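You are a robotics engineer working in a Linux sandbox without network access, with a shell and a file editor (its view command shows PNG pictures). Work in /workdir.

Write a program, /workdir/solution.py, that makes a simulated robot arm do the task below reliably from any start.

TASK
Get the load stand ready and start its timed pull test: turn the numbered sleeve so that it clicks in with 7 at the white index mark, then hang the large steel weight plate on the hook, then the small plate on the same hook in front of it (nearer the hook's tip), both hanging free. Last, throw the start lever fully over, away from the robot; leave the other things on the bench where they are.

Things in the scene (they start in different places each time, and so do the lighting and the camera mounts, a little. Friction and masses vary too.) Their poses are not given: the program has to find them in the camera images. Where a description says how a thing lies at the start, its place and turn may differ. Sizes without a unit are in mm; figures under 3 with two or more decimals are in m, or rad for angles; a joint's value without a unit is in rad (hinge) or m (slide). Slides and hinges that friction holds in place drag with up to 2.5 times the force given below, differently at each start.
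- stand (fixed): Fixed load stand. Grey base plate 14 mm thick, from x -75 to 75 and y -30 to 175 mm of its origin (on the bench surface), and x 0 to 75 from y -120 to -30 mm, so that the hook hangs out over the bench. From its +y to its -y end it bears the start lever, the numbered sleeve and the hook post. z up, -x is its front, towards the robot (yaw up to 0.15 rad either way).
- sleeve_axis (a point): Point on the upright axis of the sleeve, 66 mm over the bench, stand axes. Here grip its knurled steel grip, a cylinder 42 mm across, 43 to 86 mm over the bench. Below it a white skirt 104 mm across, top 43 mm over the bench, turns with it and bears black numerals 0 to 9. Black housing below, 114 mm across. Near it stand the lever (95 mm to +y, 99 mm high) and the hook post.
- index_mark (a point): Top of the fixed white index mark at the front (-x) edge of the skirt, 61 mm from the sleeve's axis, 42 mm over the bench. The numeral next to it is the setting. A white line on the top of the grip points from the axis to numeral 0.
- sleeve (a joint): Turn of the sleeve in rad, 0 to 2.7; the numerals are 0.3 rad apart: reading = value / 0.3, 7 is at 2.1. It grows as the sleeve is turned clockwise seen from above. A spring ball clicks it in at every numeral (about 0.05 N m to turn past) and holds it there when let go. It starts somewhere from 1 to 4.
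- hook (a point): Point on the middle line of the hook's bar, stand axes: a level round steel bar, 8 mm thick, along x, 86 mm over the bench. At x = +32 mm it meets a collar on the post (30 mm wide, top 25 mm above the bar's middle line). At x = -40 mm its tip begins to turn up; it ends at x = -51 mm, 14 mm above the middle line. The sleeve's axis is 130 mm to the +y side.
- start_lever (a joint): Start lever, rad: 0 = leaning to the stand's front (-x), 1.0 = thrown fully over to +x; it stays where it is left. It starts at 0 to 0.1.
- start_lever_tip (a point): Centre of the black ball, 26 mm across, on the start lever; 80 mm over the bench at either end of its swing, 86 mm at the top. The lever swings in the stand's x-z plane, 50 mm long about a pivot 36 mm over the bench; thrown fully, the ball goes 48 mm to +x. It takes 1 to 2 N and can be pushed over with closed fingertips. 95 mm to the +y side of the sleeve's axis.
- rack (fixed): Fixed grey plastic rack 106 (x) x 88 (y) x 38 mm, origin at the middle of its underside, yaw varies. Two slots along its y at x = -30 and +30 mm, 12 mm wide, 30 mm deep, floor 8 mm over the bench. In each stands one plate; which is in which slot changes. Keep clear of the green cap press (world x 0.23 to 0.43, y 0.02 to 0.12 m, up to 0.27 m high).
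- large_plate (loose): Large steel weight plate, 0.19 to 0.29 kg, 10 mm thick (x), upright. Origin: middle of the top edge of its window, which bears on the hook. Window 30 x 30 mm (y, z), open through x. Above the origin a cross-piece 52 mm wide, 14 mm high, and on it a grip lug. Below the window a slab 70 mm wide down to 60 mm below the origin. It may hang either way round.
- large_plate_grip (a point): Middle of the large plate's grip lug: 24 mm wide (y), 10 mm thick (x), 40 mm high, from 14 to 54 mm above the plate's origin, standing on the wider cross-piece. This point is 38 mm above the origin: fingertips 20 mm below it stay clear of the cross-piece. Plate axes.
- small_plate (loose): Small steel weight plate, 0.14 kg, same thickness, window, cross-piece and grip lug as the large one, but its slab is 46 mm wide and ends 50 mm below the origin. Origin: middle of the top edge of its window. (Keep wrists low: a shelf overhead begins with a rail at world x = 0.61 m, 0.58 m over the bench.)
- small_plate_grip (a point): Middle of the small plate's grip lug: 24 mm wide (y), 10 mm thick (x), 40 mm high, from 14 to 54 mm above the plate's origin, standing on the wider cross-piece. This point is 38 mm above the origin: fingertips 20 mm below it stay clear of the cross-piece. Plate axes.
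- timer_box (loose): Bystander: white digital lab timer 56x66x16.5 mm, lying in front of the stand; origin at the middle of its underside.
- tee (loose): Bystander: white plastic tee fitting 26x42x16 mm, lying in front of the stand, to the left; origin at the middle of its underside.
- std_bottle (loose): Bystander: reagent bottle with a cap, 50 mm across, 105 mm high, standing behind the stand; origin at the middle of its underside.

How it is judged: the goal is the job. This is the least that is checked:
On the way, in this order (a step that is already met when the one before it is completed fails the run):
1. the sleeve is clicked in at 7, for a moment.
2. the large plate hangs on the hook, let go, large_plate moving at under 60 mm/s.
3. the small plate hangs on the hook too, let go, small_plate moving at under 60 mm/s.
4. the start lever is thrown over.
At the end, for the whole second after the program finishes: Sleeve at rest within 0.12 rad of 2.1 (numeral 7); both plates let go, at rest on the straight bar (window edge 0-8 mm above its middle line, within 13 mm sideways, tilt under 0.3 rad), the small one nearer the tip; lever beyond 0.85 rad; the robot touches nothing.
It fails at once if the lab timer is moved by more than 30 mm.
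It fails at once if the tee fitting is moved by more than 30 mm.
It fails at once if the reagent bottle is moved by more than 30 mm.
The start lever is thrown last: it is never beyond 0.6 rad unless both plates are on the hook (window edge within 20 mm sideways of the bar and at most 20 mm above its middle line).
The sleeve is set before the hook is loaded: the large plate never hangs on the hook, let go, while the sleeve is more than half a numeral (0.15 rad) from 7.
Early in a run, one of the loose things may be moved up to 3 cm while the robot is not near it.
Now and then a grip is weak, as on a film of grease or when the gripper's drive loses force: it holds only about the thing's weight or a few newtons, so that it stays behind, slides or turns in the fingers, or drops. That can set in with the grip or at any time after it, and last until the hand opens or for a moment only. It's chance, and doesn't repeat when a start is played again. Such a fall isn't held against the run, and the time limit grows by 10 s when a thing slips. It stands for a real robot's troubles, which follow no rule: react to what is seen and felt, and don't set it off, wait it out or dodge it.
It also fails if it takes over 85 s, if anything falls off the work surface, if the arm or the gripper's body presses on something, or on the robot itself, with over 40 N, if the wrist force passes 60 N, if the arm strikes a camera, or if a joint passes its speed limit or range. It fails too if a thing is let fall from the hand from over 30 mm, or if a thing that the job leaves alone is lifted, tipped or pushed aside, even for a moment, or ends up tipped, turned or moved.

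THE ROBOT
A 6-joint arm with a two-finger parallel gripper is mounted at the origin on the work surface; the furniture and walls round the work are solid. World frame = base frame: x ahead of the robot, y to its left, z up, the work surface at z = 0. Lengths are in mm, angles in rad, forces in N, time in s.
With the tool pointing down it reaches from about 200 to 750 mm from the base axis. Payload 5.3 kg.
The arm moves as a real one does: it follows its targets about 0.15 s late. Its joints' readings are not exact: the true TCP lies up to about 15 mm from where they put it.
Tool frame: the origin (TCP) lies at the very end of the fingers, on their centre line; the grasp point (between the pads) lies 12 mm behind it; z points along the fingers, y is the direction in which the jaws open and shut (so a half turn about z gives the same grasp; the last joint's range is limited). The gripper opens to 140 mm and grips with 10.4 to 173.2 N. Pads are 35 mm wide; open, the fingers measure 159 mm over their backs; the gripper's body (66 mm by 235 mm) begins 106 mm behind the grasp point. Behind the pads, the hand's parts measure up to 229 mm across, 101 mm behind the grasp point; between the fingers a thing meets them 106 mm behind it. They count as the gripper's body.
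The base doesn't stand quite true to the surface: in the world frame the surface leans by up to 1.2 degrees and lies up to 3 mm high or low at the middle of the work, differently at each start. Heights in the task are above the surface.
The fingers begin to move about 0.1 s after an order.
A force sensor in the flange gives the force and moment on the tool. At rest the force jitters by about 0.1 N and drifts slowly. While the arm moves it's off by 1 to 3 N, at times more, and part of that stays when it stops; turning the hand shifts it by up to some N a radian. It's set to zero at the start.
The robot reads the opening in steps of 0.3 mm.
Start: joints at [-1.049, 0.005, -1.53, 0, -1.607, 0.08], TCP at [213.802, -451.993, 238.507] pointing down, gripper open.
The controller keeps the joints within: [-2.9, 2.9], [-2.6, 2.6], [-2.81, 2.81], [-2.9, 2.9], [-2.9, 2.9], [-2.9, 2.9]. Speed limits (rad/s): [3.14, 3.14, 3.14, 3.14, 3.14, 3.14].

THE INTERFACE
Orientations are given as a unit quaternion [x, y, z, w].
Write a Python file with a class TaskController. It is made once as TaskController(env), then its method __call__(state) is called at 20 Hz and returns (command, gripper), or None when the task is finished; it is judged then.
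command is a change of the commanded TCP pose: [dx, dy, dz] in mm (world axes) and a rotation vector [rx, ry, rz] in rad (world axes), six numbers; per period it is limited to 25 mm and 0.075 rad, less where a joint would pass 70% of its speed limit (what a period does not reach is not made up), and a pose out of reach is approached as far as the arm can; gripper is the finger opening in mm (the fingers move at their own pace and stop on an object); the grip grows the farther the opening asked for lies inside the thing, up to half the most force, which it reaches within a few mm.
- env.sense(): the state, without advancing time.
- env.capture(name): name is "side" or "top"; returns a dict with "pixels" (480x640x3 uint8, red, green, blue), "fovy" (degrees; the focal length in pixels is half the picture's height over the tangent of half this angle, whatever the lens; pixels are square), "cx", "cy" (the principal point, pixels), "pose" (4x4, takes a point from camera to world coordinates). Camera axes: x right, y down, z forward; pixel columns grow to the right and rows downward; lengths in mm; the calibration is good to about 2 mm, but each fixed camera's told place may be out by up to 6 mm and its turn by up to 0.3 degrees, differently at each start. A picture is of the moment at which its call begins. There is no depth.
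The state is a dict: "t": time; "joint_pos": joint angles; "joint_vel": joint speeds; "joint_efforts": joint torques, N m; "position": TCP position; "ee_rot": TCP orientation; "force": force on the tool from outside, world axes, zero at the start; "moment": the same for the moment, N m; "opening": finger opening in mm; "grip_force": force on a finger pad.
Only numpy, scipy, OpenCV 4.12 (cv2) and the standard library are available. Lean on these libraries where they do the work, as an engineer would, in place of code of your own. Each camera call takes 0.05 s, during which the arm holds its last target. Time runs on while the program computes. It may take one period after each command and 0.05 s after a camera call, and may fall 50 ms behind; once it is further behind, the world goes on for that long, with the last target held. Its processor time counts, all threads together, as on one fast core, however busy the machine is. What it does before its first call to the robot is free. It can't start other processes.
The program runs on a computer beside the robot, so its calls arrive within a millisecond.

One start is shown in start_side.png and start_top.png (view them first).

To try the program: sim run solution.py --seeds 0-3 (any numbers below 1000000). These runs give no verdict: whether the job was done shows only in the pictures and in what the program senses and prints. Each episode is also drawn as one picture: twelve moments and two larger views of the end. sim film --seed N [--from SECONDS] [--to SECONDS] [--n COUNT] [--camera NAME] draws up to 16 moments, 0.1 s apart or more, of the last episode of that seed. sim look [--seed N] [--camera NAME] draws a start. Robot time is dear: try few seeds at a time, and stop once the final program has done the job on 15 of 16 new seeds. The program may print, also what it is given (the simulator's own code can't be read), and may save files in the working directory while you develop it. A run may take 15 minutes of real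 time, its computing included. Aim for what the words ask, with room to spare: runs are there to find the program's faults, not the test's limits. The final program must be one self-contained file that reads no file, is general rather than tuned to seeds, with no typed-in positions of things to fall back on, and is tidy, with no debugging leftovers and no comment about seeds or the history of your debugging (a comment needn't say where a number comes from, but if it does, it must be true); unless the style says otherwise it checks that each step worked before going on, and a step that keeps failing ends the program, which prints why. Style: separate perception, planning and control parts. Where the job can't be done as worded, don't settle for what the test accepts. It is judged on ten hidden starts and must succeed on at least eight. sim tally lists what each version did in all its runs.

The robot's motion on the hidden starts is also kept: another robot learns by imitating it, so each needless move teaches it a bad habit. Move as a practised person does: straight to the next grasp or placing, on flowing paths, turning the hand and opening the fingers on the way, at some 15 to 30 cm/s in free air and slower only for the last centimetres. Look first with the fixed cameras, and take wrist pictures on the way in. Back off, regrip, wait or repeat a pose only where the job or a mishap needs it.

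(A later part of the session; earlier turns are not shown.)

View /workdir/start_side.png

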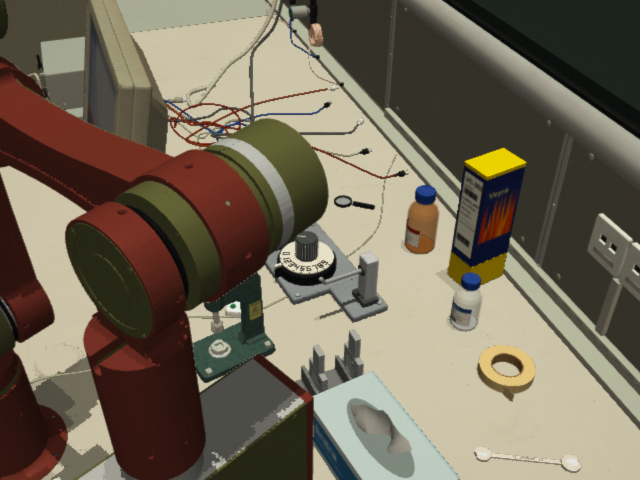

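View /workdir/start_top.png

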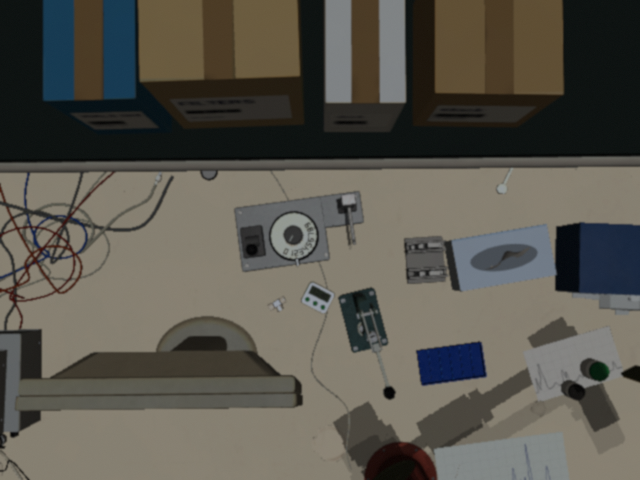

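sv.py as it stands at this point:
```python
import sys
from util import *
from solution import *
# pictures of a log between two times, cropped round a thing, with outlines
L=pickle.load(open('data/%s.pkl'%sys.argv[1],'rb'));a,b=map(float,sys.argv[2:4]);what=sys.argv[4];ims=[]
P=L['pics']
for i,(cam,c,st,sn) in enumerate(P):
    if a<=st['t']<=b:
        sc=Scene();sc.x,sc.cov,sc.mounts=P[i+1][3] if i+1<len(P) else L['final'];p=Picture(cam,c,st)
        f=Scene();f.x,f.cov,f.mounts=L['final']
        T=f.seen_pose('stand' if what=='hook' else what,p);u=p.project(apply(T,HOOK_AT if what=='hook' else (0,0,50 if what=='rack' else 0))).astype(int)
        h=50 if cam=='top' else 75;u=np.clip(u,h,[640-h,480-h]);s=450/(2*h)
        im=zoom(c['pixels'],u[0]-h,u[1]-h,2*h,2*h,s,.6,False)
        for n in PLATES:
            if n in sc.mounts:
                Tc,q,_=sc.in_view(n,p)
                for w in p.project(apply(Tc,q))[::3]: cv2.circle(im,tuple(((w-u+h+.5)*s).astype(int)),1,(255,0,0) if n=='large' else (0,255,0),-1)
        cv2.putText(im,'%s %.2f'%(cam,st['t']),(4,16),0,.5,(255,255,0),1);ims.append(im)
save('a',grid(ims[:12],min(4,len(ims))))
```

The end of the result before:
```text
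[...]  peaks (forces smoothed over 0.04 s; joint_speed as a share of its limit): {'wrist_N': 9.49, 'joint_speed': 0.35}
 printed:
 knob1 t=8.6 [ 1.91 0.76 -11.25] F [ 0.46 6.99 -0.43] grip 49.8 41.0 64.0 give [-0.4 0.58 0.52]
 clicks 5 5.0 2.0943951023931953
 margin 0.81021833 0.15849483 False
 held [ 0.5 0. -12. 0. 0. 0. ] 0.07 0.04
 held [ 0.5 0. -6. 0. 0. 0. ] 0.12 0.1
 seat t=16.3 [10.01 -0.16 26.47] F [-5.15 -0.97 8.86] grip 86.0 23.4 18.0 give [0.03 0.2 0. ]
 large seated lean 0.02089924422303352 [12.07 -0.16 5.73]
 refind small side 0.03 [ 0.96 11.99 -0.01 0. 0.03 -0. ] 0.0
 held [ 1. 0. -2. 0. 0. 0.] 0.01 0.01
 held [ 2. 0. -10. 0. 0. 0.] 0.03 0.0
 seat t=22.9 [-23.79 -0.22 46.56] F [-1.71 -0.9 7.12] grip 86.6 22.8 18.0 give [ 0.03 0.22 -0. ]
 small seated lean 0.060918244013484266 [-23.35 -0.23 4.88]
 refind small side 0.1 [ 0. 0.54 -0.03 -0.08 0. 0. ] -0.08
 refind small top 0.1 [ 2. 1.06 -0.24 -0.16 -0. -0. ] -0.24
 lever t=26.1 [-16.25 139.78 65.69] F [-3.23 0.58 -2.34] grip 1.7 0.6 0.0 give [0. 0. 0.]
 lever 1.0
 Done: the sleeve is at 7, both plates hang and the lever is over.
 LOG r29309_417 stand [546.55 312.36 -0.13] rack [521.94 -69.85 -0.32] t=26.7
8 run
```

```bash
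cd /workdir && python3 sv.py r29309_417 8.6 13.5 rack; cp pics/a.png pics/b.png; python3 sv.py r29309_417 16.2 27 hook
```

View /workdir/pics/b.png

View /workdir/pics/a.png

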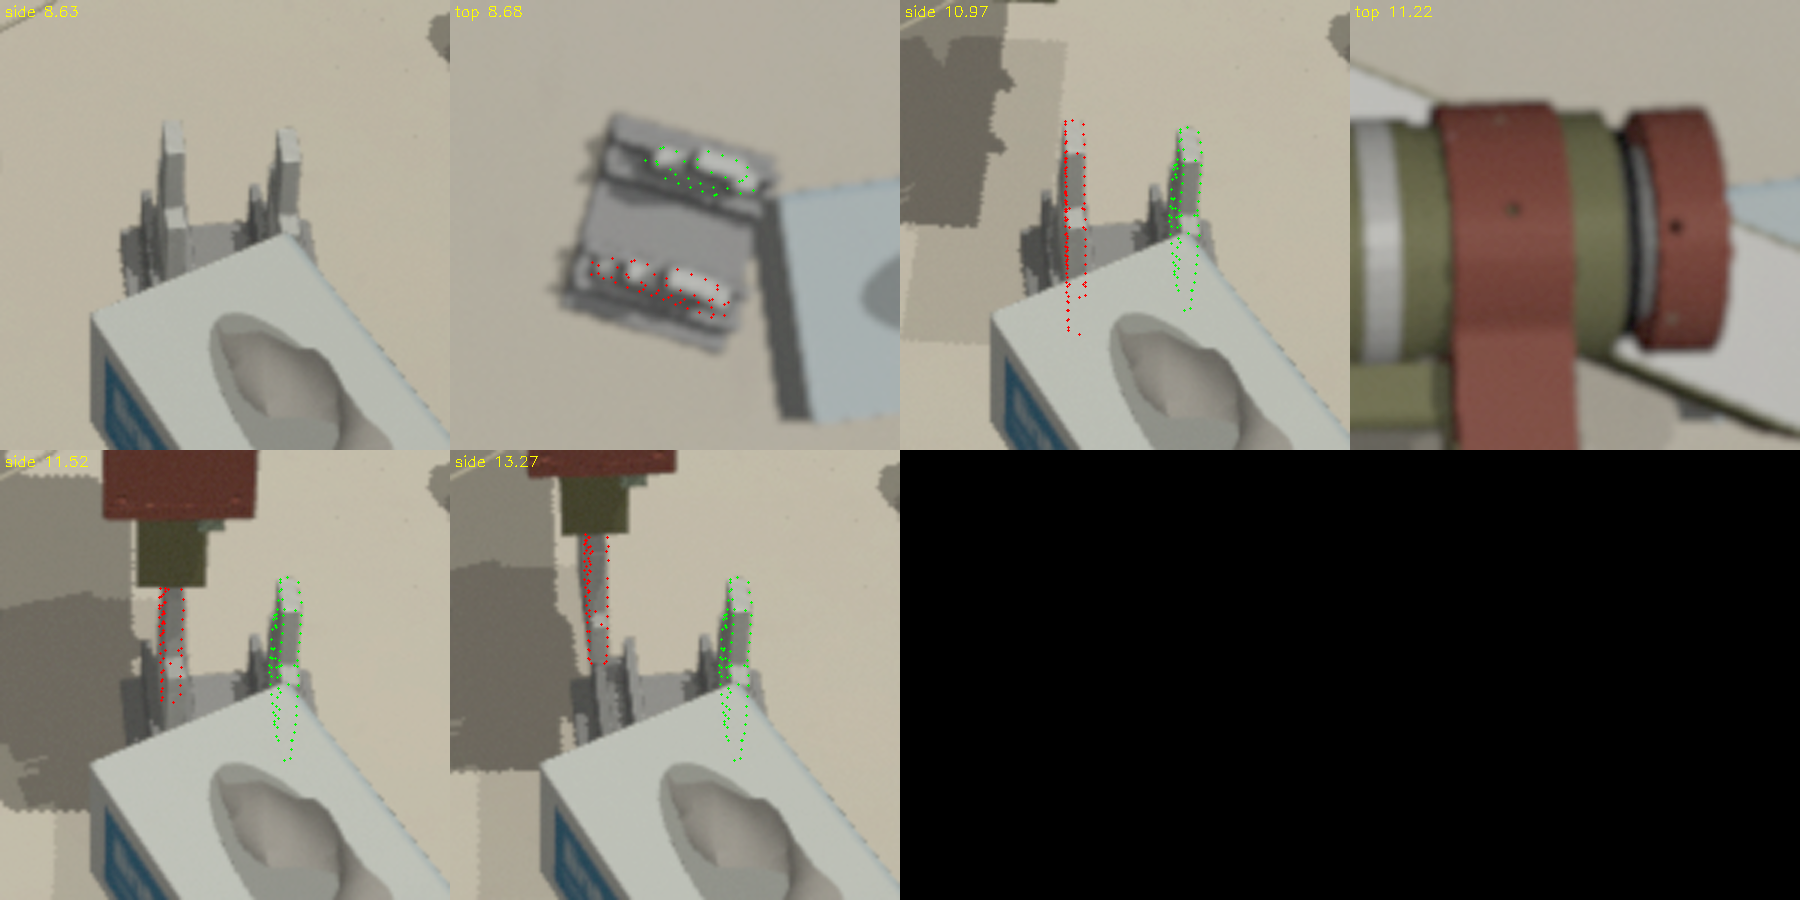

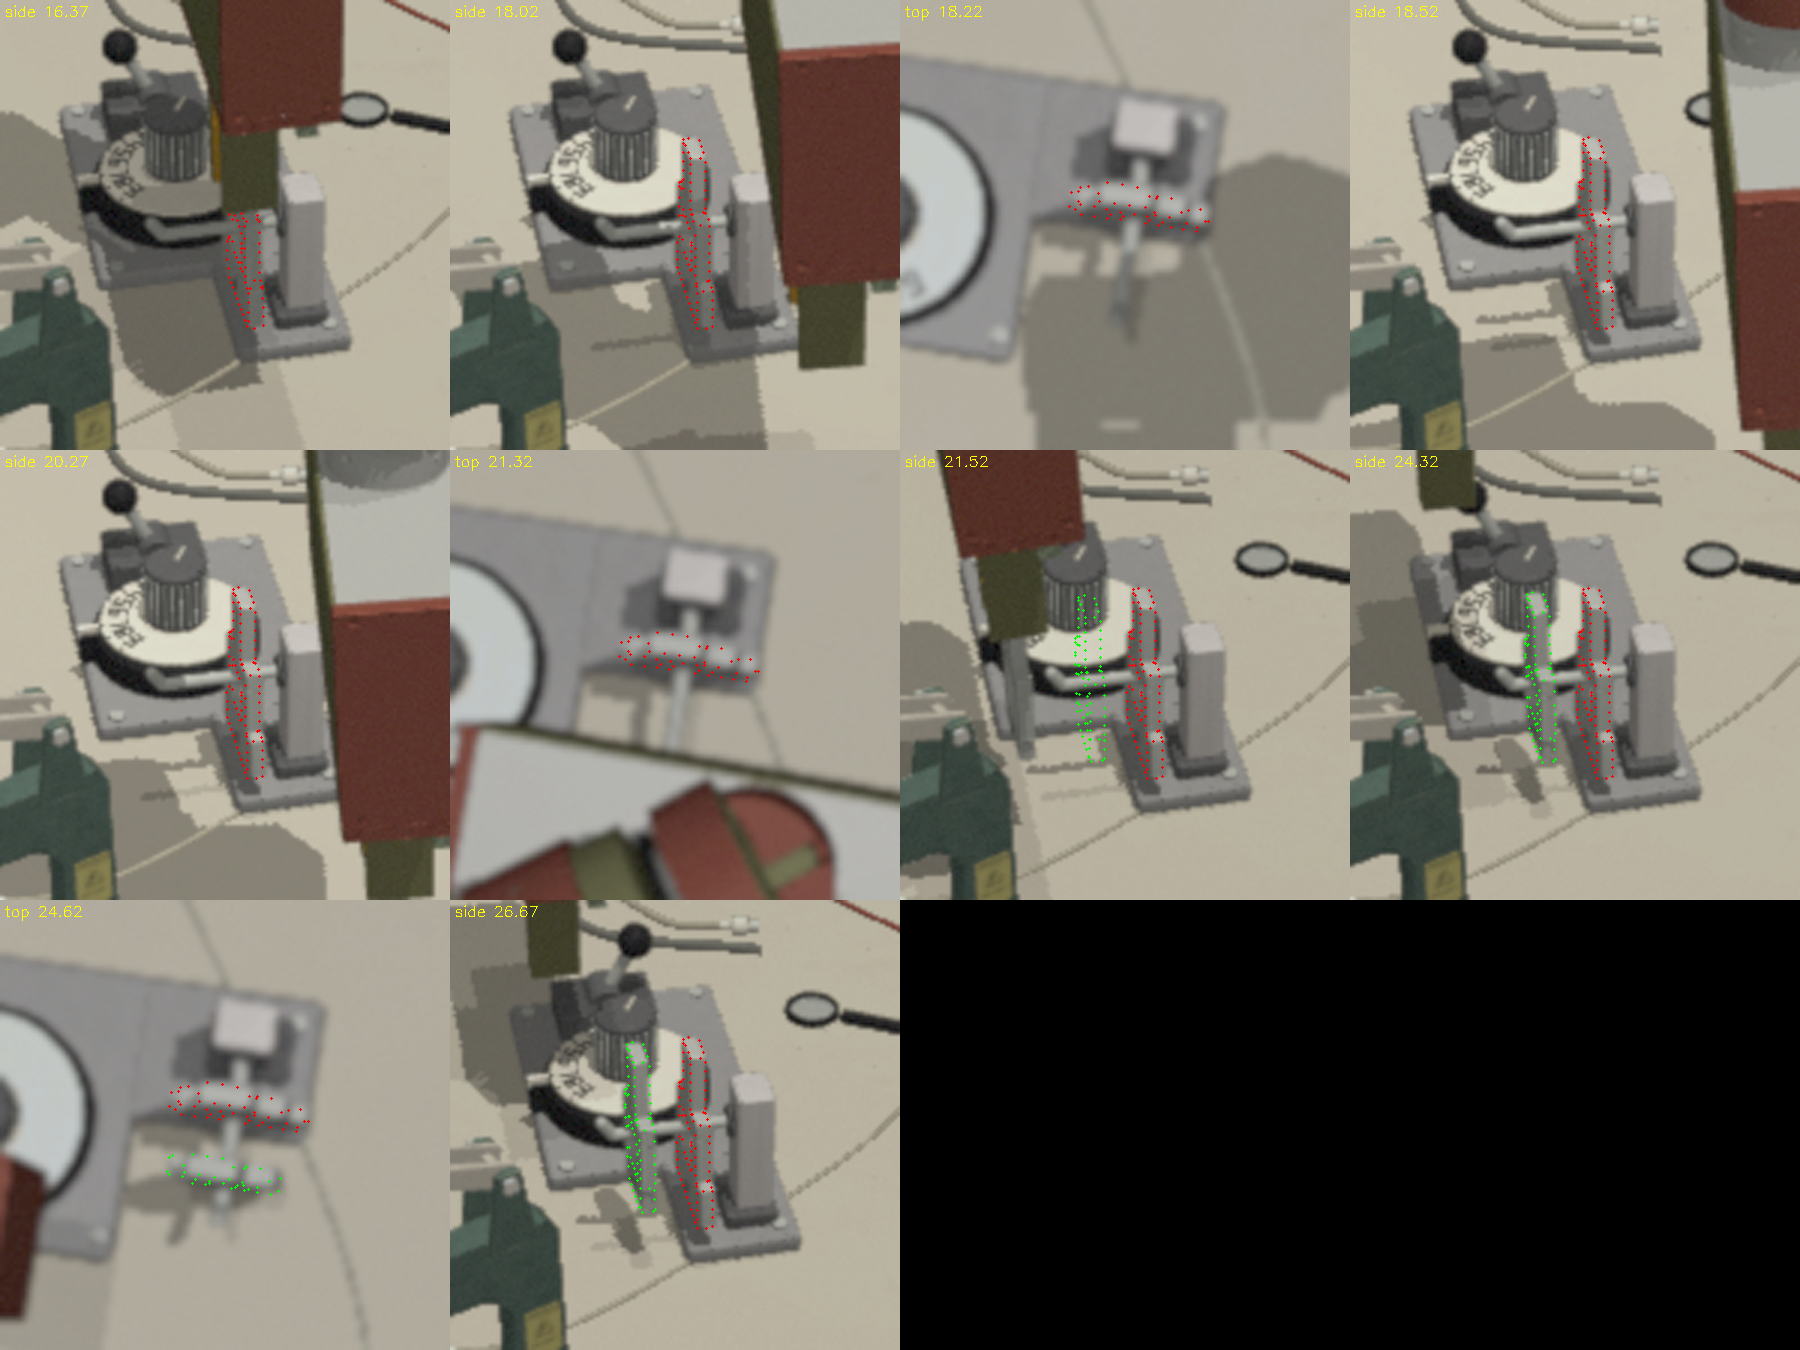

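```bash
cd /workdir && cp p1.py p1_b.py && cp p2.py p2_b.py && cp p3.py p3_b.py && sed -n '/^class Job/,$p' p3.py && sed -n '/^def match_plate/,$p' p1.py
```

```text
class Job:
    """The steps of the task, each with its check."""

    def __init__(self, env, state):
        self.arm = Arm(env, state)
        self.scene = self.arm.scene
        self.first_top = self.turn = self.gripped = None
        self.rack_found = 0.0, None
        self.astride = None        # what the open fingers are either side of, if anything
        self.pitch = 0.0
        self.set_down_at = {}
        self.seen_hanging = set()

    def run(self):
        self.survey()
        for _ in self.tries("the sleeve does not stay at 7"):
            yield from self.turn_sleeve()
            if self.sleeve_is_set():
                yield from self.make_way()
                yield from self.reach_plate("large")
            if self.sleeve_is_set():
                break
        for _ in self.tries("the plates do not hang well"):
            yield from self.hang("large")
            if self.scene.place("small") != "stand":
                yield from self.reach_plate("small")
            if self.hangs_well("large"):
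                yield from self.hang("small")
                if (yield from self.throw_lever()):
                    print("Done: the sleeve is at 7, both plates hang and the lever is over.")
                    return

    @staticmethod
    def tries(why):
        yield from range(TRIES)
        raise Failure(why)

    def note(self, tag):
        pass

    def see(self, camera, *names):
        picture = self.arm.look(camera)
        for name in names:
            self.scene.observe(name, picture)
        return picture

    def looks(self, *plan):
        return [(left, partial(self.see, camera, *names)) for left, camera, *names in plan]

    def go(self, arriving, opening, goal=None, looks=(), watch=None):
        """Move the empty hand from where it is, by a way in, setting the fingers once they are clear.
        Returns why it stopped short, if it did."""
        arm = self.arm
        leaving = [point(arm.aim, 120)]
        if self.astride:
            leaving += [point(arm.aim, 150, 25), above(arm.aim, 190, 60, arm.opening)]
        self.astride = None
        path = route(leaving, arriving, Room(obstacles(self.scene), max(opening, min(arm.opening, KNOB_OPEN))))
        clear = path.left(0) - (leaving[-1][2] - leaving[0][2])

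        def watch_all(left):
            if left <= clear:
                arm.opening = opening
            return watch and watch(left) or ("bumped" if np.linalg.norm(arm.force()) > BUMP else None)

        reason = yield from arm.follow(path, goal, looks, watch_all)
        if reason:
            arm.halt()
        if reason == "bumped":
            yield from arm.move(arm.aim + np.r_[35 * unit(arm.force()), 0, 0], 100)
        return reason

    def survey(self):
        scene, top = self.scene, self.arm.look("top")
        _, T = find_fixture(scene, top, STAND, 0.2, [PRESS_BOUNDS])
        scene.put("stand", "bench", T, [8, 8, 0, 0, 0, 0.04])
        if (scene.observe("stand", top) or 0) < GOOD_MATCH:
            raise Failure("the stand was not found")
        self.first_top, self.rack_found = top, find_rack(scene, top)
        self.check_sleeve(self.see("side", "stand"))
        self.check_sleeve(top)
        if self.turn is None:
            raise Failure("the sleeve's numerals can't be read")
        self.arm.halt()

    def check_sleeve(self, picture):
        turn = read_sleeve(self.scene, picture)
        if turn is not None:
            self.turn = turn

    def sleeve_is_set(self):
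        return abs(self.turn - SETTING) < 0.085

    def turn_sleeve(self):
        arm, scene = self.arm, self.scene
        clicked = round(self.turn / NUMERAL_STEP) * NUMERAL_STEP
        todo = SETTING - (clicked if abs(clicked - self.turn) < 0.05 else self.turn)
        goal = partial(knob_stance, scene, todo / 2)
        if np.linalg.norm(goal()[:3] - arm.aim[:3]) < 10:
            yield from arm.move(goal(), 170)
        else:
            looks = self.looks((450, "side", "hand"), (300, "top", "hand"), (210, "side", "hand", "stand"),
                               (140, "top", "hand"), (80, "side", "hand", "stand"), (30, "side", "hand"))
            way_in = [above(goal(), 160, 55, KNOB_OPEN), point(goal(), 100, 20), point(goal(), 60)]
            if (yield from self.go(way_in, KNOB_OPEN, goal, looks, arm.note_force)):
                return
            arm.learn_force_bias()

        arm.opening = KNOB_WIDTH + 3
        yield from arm.wait(0.2, lambda _: arm.tare(0.5))
        for arm.opening in KNOB_WIDTH + np.array([1, -0.5, -2, -2, -2, -2]):
            yield from arm.wait(PERIOD, arm.comply)
        self.note("knob0")
        gripped, torques = arm.state, []

        def feel(left):
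            arm.comply(left)
            torques.append(arm.state["moment"][2] - gripped["moment"][2])

        yield from arm.move(arm.aim - [0, 0, 0, todo + 0.01 * np.sign(todo), 0], 170, feel, adapt=False)
        yield from arm.wait(0.15, feel)
        arm.opening = KNOB_OPEN
        yield from arm.wait(0.1, feel)
        self.note("knob1")
        for state in (gripped, arm.state):
            if abs(state["opening"] - KNOB_WIDTH) < 1.5:
                scene.feel_knob(state["joint_pos"])
        clicks = np.count_nonzero(np.diff((np.abs(torques) > 0.35).astype(int)) > 0)
        self.turn = clicked + np.sign(todo) * clicks * NUMERAL_STEP
        arm.halt()
        yield from arm.wait(PERIOD)
        side = arm.look("side")
        self.check_sleeve(side)
        print("clicks", clicks, todo / .3, self.turn)
        if not scene.place("rack"):
            self.find_plates(side)
        self.astride = "knob"

    def find_plates(self, side):
        scene, top = self.scene, self.arm.look("top")
        score, T = self.rack_found
        if score < 0.62:
            score, T = max(self.rack_found, find_rack(scene, top), key=lambda find: find[0])
        if score < 0.45:
            raise Failure("the rack was not found")
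        scene.put("rack", "bench", T, [5, 5, 0, 0, 0, 0.05])
        if len(scene.in_view("rack", top)[1]) < 0.8 * len(scene.in_view("rack", self.first_top)[1]):
            top = self.first_top
        print("margin", score, survey_rack(scene, [top, side]), top is self.first_top)
        for picture in (top, side):
            for name in ("rack", *PLATES):
                scene.observe(name, picture)

    def make_way(self):
        """If the small plate stands where the large one must pass, slide it along its slot, away from the hook."""
        arm, scene = self.arm, self.scene
        for _ in range(2):
            slide = slide_to_make_way(scene)
            if slide is None:
                return
            yield from self.reach_plate("small")
            shift = np.r_[scene.on_bench("rack")[:3, 1] * (slide - scene.mounted("small")[1, 3]), 0, 0]
            if (yield from self.grip("small")):
                yield from arm.follow(Path([point(arm.aim, 50), point(arm.aim + shift / 2, 50, 7), point(arm.aim + shift, 30)]))
                yield from arm.wait(0.2)
            yield from self.let_go("small")

    def reach_plate(self, name):
        """Bring the open fingers to either side of a plate's lug."""
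        arm, scene = self.arm, self.scene

        def look(camera):
            picture = self.see(camera, "hand", name)
            if scene.place("large") == "rack":
                self.check_sleeve(picture)
            elif name == "small":
                self.inspect(picture, ["large"])

        if self.astride == name:
            return
        for _ in self.tries(f"the {name} plate can't be reached"):
            lean, rise, self.pitch = plan_grasp(scene, name)
            goal = partial(lug_stance, scene, name, lean, rise)
            gap, opening = arm.aim - goal(), lug_opening(scene, name)
            scene.put(name, scene.place(name), scene.mounted(name), np.add(SPREAD_AT[scene.place(name)], [0, 3, 0, 0, 0, 0]))
            if np.linalg.norm(gap[:2]) < 20 and abs(gap[3]) < 0.3:
                arm.opening, self.astride = opening, None
                yield from arm.wait(0.1)
                way_in, looks = [point(goal(), 80, 0.7 * gap[2]), point(goal(), 60)], []
            else:
                way_in = [point(goal(), 160, 60), point(goal(), 100, 25), point(goal(), 60)]
                looks = [(left, partial(look, camera)) for left, camera in ((130, "side"), (85, "top"), (45, "side"))]
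            if not (yield from self.go(way_in, opening, goal, looks)):
                self.astride = name
                return
            yield from self.find_plate(name, stand_back=True)

    def hang(self, name):
        """Take a plate and hang it, going after it if it gets away.  If it is felt to settle on the bar,
        the look that confirms this is left for the way to the next step."""
        for attempt in range(TRIES + 1):
            if self.scene.place(name) == "stand" and name not in self.seen_hanging:
                yield from self.find_plate(name)
            if self.hangs_well(name):
                return
            if attempt == TRIES:
                raise Failure(f"the {name} plate does not stay on the hook")
            yield from self.reach_plate(name)
            aside = self.correction(name)
            gripped = yield from self.grip(name)
            seated = gripped and (yield from self.carry(name, aside))
            yield from self.let_go(name, seated, stand_back=not gripped)
            if seated:
                return

    def inspect(self, picture, names):
        for name in names:
            if self.scene.place(name) == "stand" and refind_plate(self.scene, name, [picture], CLEAR_MATCH):
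                self.seen_hanging.add(name)

    def hangs_well(self, name):
        if name not in self.seen_hanging:
            return False
        along, _, _, roll, _, _ = offset_of(self.scene.mounted(name))
        return abs(along - place_on_bar(self.scene, name)) < 9 and abs(roll) < MOST_ROLL

    def correction(self, name):
        """How far to one side to set a plate down, going by how it came to hang the last time."""
        if self.scene.place(name) != "stand" or name not in self.set_down_at:
            return 0.0
        return np.clip(self.set_down_at[name] + offset_of(self.scene.mounted(name))[3] / ROLL_PER_MM[name], -3, 3)

    def grip(self, name):
        arm, scene = self.arm, self.scene
        if arm.opening > LUG_OPEN + 10:
            yield from self.right_plate()
        arm.opening = LUG_WIDTH + 3
        yield from arm.wait(0.15, lambda _: arm.tare(0.5))
        arm.opening = LUG_WIDTH - 6
        yield from arm.wait(0.2)
        self.note("lug")
        self.seen_hanging.discard(name)
        self.gripped = nominal_hold(stance_of(arm.true_pose())[4])
        self.gripped[[0, 2], 3] = (inverse(arm.true_pose()) @ gripped_pose(scene, name))[[0, 2], 3]
        scene.put(name, "hand", self.gripped, np.zeros(6))
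        return self.holding()

    def right_plate(self):
        """Close slowly on a plate that hangs askew, rising ahead of its lug so that it swings upright."""
        arm = self.arm
        sag = lug_sag(arm.opening - 28)
        top = arm.aim[2] + sag
        for ahead in np.arange(arm.opening - 14, 0, -2.5):
            arm.aim[2] = top - min(lug_sag(ahead), sag)
            if np.linalg.norm(arm.force()) < 12:
                arm.opening = max(arm.opening - 2.5, LUG_WIDTH + 3)
            yield from arm.tick()
        if arm.opening > LUG_OPEN + 10:
            raise Failure("a plate is jammed askew on the hook")

    def holding(self):
        return self.arm.state["opening"] > LUG_WIDTH - 3

    def check_hold(self, name, swings=(0,)):
        """See whether the plate has moved in the fingers."""
        hold = find_held(self.scene, name, self.see("side", "hand"), self.gripped, swings)
        if hold is not None:
            self.scene.put(name, "hand", hold, np.zeros(6))

    def on_hook_line(self, name):
        """Where the held plate's origin is, from the hook; and whether it is lined up with the bar."""
        at = self.scene.relative(name, "stand", self.arm.joints)[:3, 3] - HOOK_AT
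        return at, at[0] > AT_TIP - 11 and abs(at[1]) < 15 and -5 < at[2] < 45

    def carry(self, name, aside):
        """Take the held plate to the hook and lower it.  Returns whether it was felt to settle on the bar."""
        arm, scene = self.arm, self.scene
        along, axes = place_on_bar(scene, name), scene.on_bench("stand")[:3, :3]
        check, slack, pressing = partial(self.check_hold, name), False, 0.0

        def hold():
            return scene.mounted(name) @ pose((0, -aside, 0), (0, self.pitch, 0))

        def goal():
            return hook_stance(scene, hold(), along, 0)

        def watch(left):
            nonlocal slack, pressing
            if not self.holding():
                return "lost"
            (x, y, _), lined_up = self.on_hook_line(name)
            force = arm.force() @ axes
            pressing = min(pressing, np.linalg.norm(force))     # what is left of the last contact
            if lined_up and x > PAST_BEND and force[2] > pressing + (3.5 if x > along - 6 else 6):
                return "seated" if x > along - 6 else "down early"
            if np.linalg.norm(force) > pressing + (9 if lined_up else BUMP):
                return "blocked"
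            if not lined_up:
                arm.tare(0.25)
            elif x > AT_TIP:
                arm.give += 0.3 * (np.clip(aside - y, -2, 2) * axes[:, 1] - arm.give)
            was_slack, slack = slack, arm.state["grip_force"] < FIRM_GRIP
            if was_slack and not slack:
                check()

        for _ in self.tries(f"the {name} plate does not go onto the hook"):
            (x, _, _), lined_up = self.on_hook_line(name)
            if lined_up:
                yield from arm.wait(0.15)
                pressing = np.linalg.norm(arm.force())
                start = x - 7 if x < AT_TIP else x
                path, looks = Path([point(arm.aim, 50), *threading(scene, hold(), start, along)]), []
            else:
                start = line_up(scene, name)[0]
                lift = [point(arm.aim, 90), point(arm.aim, 130, 26), point(arm.aim, 170, 52)]
                room = Room(obstacles(scene), LUG_WIDTH, [load_probes(name, scene.mounted(name))])
                path = route(lift, threading(scene, hold(), start, along), room, CLOSE_CLEARANCE, fixed_lean=True)
                near = along - start + 14
                looks = [(max(path.left(0) - 100, near + 60), check), (near + 35, partial(self.see, "top", "hand")), (near, check)]
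            reason = yield from arm.follow(path, goal, looks, watch)
            reason = reason or (yield from arm.wait(0.3, watch))
            self.note("seat")
            print(name, reason, "lean", arm.aim[4], self.on_hook_line(name)[0])
            arm.halt()
            if reason == "seated":
                yield from self.centre(name, aside)
                return arm.state["grip_force"] > FIRM_GRIP and self.on_hook_line(name)[0][2] < REST_HEIGHT + 3
            if reason != "blocked":
                return False
            self.feel_hold(name, arm.force() @ axes)
            yield from arm.wait(0.1)
            pressing = np.linalg.norm(arm.force())
            check(np.arange(-0.24, 0.25, 0.06))

    def centre(self, name, aside):
        """Wait for a sticking joint to bring the plate to the middle of the bar: set down off it, it hangs askew."""
        arm = self.arm

        def off():
            return aside - self.on_hook_line(name)[0][1]

        if abs(off()) * ROLL_PER_MM[name] > 0.12:
            arm.give = (off() + 1.2 * np.sign(off())) * self.scene.on_bench("stand")[:3, 1]
            yield from arm.wait(2.0, lambda _: abs(off()) < 0.6)
            print("  centred", arm.state["t"], off())
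            arm.halt()

    def feel_hold(self, name, force):
        """The hook has stopped the plate: it sits lower in the fingers than thought, or else a little higher."""
        (x, _, z), lined_up = self.on_hook_line(name)
        if lined_up:
            lower = -4.0 if x > AT_TIP and force[2] < -2 else z - lowest_on_hook(x) + (3 if x < AT_TIP else 0)
            print("  feel", lower, force)
            self.scene.put(name, "hand", self.scene.mounted(name) @ pose(-lower * UP), np.zeros(6))

    def let_go(self, name, seated=False, stand_back=False):
        """Open the fingers, and look where the plates then are."""
        arm, scene = self.arm, self.scene
        (x, y, _), _ = self.on_hook_line(name)
        self.astride, arm.opening = "released" if self.holding() else None, LUG_OPEN
        if not seated:
            yield from arm.wait(0.5)
            yield from self.find_plate(name, stand_back)
            return
        self.set_down_at[name] = y
        scene.put(name, "stand", hung_poses(name, x, 0.0)[0], SPREAD_AT["stand"])
        yield from arm.wait(PERIOD)
        if scene.place("small") == "rack":
            side = arm.look("side")
            self.inspect(side, [name])
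            refind_plate(scene, "small", [side], CLEAR_MATCH)
        else:
            yield from arm.wait(2 * PERIOD)

    def find_plate(self, name, stand_back=False):
        """Look for a plate from where the arm is, or failing that with the arm out of the cameras' way."""
        arm, scene = self.arm, self.scene
        if stand_back or not locate_plate(scene, name, [arm.look("side")], CLEAR_MATCH):
            scene.forget(name)
            yield from self.go([point(viewing_stance(scene), 200)], LUG_OPEN)
            yield from arm.wait(0.2)
            side, top = self.see("side", "hand"), self.see("top", "hand")
            if not any(locate_plate(scene, name, pictures, CLEAR_MATCH) for pictures in ([side], [top])):
                raise Failure(f"the {name} plate has fallen, and is neither on the hook nor in the rack")
        self.seen_hanging.discard(name)
        if scene.place(name) == "stand":
            self.seen_hanging.add(name)

    def throw_lever(self):
        """Push the lever over, if looks on the way show both plates hanging well.  Returns whether it did."""
        arm, scene = self.arm, self.scene
        lean = best_lean([lever_stance(scene, -70, 0, 55), lever_stance(scene, -70, 0), lever_stance(scene, -5, 0)], 0)
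        at = partial(lever_stance, scene, lean=lean)
        first, last = lever_reach(0.0, lean), lever_reach(1.0, lean)

        def inspect(camera):
            self.inspect(self.see(camera, "hand"), PLATES)

        def watch(left):
            if left > last - first + 15:
                arm.tare(0.3)
            if left < last - first + 45 and not all(map(self.hangs_well, PLATES)):
                return "badly hung"
            return "at its stop" if np.linalg.norm(arm.force()) > 18 else None

        for attempt in self.tries("the lever does not stay over"):
            push = [point(at(first - 14), 110), point(at(first), 80), point(at(last - 8), 70),
                    point(at(last + 1.5 + 2 * attempt), 30)]
            if attempt == 0:
                looks = [(left, partial(inspect, camera)) for left, camera in ((190, "side"), (125, "top"))]
                reason = yield from self.go([point(at(first - 14, rise=40), 170), *push], 0.0, partial(at, 0), looks, watch)
                if reason in ("badly hung", "bumped"):
                    return False
            else:
                yield from arm.follow(Path([point(arm.aim, 80), *push[-2:]]), watch=watch)
            yield from arm.wait(0.15)
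            self.note("lever")
            arm.halt()
            yield from arm.move(at(last - 30), 120)
            yield from arm.wait(0.1)
            angle = read_lever(scene, arm.look("side"))
            print("lever", angle)
            if angle > 0.89:
                return True


class TaskController:
    def __init__(self, env):
        self.env, self.job, self.steps = env, None, None

    def __call__(self, state):
        if self.job is None:
            self.job = Job(self.env, state)
            self.steps = self.job.run()
        self.job.arm.state = state
        try:
            return next(self.steps, None)
        except Failure as why:
            print(f"Stopped: {why}")
            return None
def match_plate(scene, name, pictures, parent, T, changes):
    """Scores of a plate at T (in its parent's axes) changed in various ways; None if it is hidden."""
    trial = scene.copy()
    trial.put(name, parent, T, np.zeros(6))
    total, weight = 0.0, 0.0
    for picture in pictures:
        seen_pose, points, along = trial.in_view(name, picture)
        if len(points) >= FEWEST_POINTS:
            thin = slice(None, None, len(points) // 160 + 1)
            total = total + len(points) * picture.on_edges(seen_pose @ changes, points[thin], along[thin])
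            weight += len(points)
    return total / weight if weight else None


def best_match(scene, name, pictures, parent, T, changes):
    scores = match_plate(scene, name, pictures, parent, T, changes)
    return (-1.0, T) if scores is None else (scores.max(), T @ changes[scores.argmax()])


def find_held(scene, name, picture, gripped, swings):
    """Pose of a held plate in hand axes if it has plainly moved from where it is thought to be."""
    play = np.arange(-2, 2.1, 0.5)
    still, _ = best_match(scene, name, [picture], "hand", scene.mounted(name), changes_of(play, [0], (-2, 0, 2), [0], [0], [0]))
    changes = changes_of(play, [0], -np.arange(0, 33, 2), [0], swings, [0], about=(0, 0, 30))
    score, hold = best_match(scene, name, [picture], "hand", gripped, changes)
    print("  held", offset_of(inverse(gripped) @ hold), round(score, 2), round(still, 2))
    return hold if score > max(still + 0.04, 0.075) else None


def find_hung(scene, name, pictures, first, last, roll=0.0):
    """Score and pose (stand axes) of a plate hanging between two places on the bar, at about this roll."""
    T = hung_poses(name, (first + last) / 2, roll)[0]
    poses = hung_poses(name, np.arange(first, last + 0.1), roll + np.arange(-0.36, 0.37, 0.04))
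    return best_match(scene, name, pictures, "stand", T, inverse(T) @ poses)


def find_in_slot(scene, name, pictures, slot):
    """Score and pose (rack axes) of a plate standing in a slot."""
    play = SLOT_PLAY[name]
    changes = changes_of([-1, 0, 1], np.arange(-play, play + 0.1), [0], [0], np.arange(-0.06, 0.061, 0.03), [0],
                         about=(0, 0, 15 - PLATE_DEPTH[name]))
    return best_match(scene, name, pictures, "rack", in_slot(name, slot), changes)


def slot_of(T):
    return SLOTS[int(T[0, 3] > 0)]


def locate_plate(scene, name, pictures, least):
    """Look for a plate on the hook and in the free slots, and put it in the scene if it shows well enough."""
    scene.forget(name)
    taken = [slot_of(scene.mounted(other)) for other in PLATES if scene.place(other) == "rack"]
    last = max(scene.mounted("large")[0, 3] - 10, -40) if scene.place("large") == "stand" else 24
    finds = [(*find_hung(scene, name, pictures, -41, last, roll), "stand") for roll in (-0.7, 0.0, 0.7)]
    finds += [(*find_in_slot(scene, name, pictures, slot), "rack") for slot in SLOTS if slot not in taken]
    print("  finds", [(f[2], round(f[0], 2), offset_of(f[1])) for f in finds])
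    score, T, parent = max(finds, key=lambda find: find[0])
    if score >= least:
        scene.put(name, parent, T, SPREAD_AT[parent])
    return score >= least


def refind_plate(scene, name, pictures, least):
    """Measure afresh how a plate hangs, or whether it has been moved along its slot, near where it
    is thought to be.  Returns whether it shows well enough there."""
    parent, T = scene.place(name), scene.mounted(name)
    if parent == "rack":
        score, T = find_in_slot(scene, name, pictures, slot_of(T))
    else:
        score, T = find_hung(scene, name, pictures, T[0, 3] - 4, T[0, 3] + 4)
    print("  refind", name, pictures[0].name, round(score, 2), offset_of(T) - offset_of(scene.mounted(name)), offset_of(T)[3].round(2))
    if score >= least and (parent == "stand" or abs(T[1, 3] - scene.mounted(name)[1, 3]) > 7):
        scene.put(name, parent, T, SPREAD_AT[parent])
    return score >= least
```

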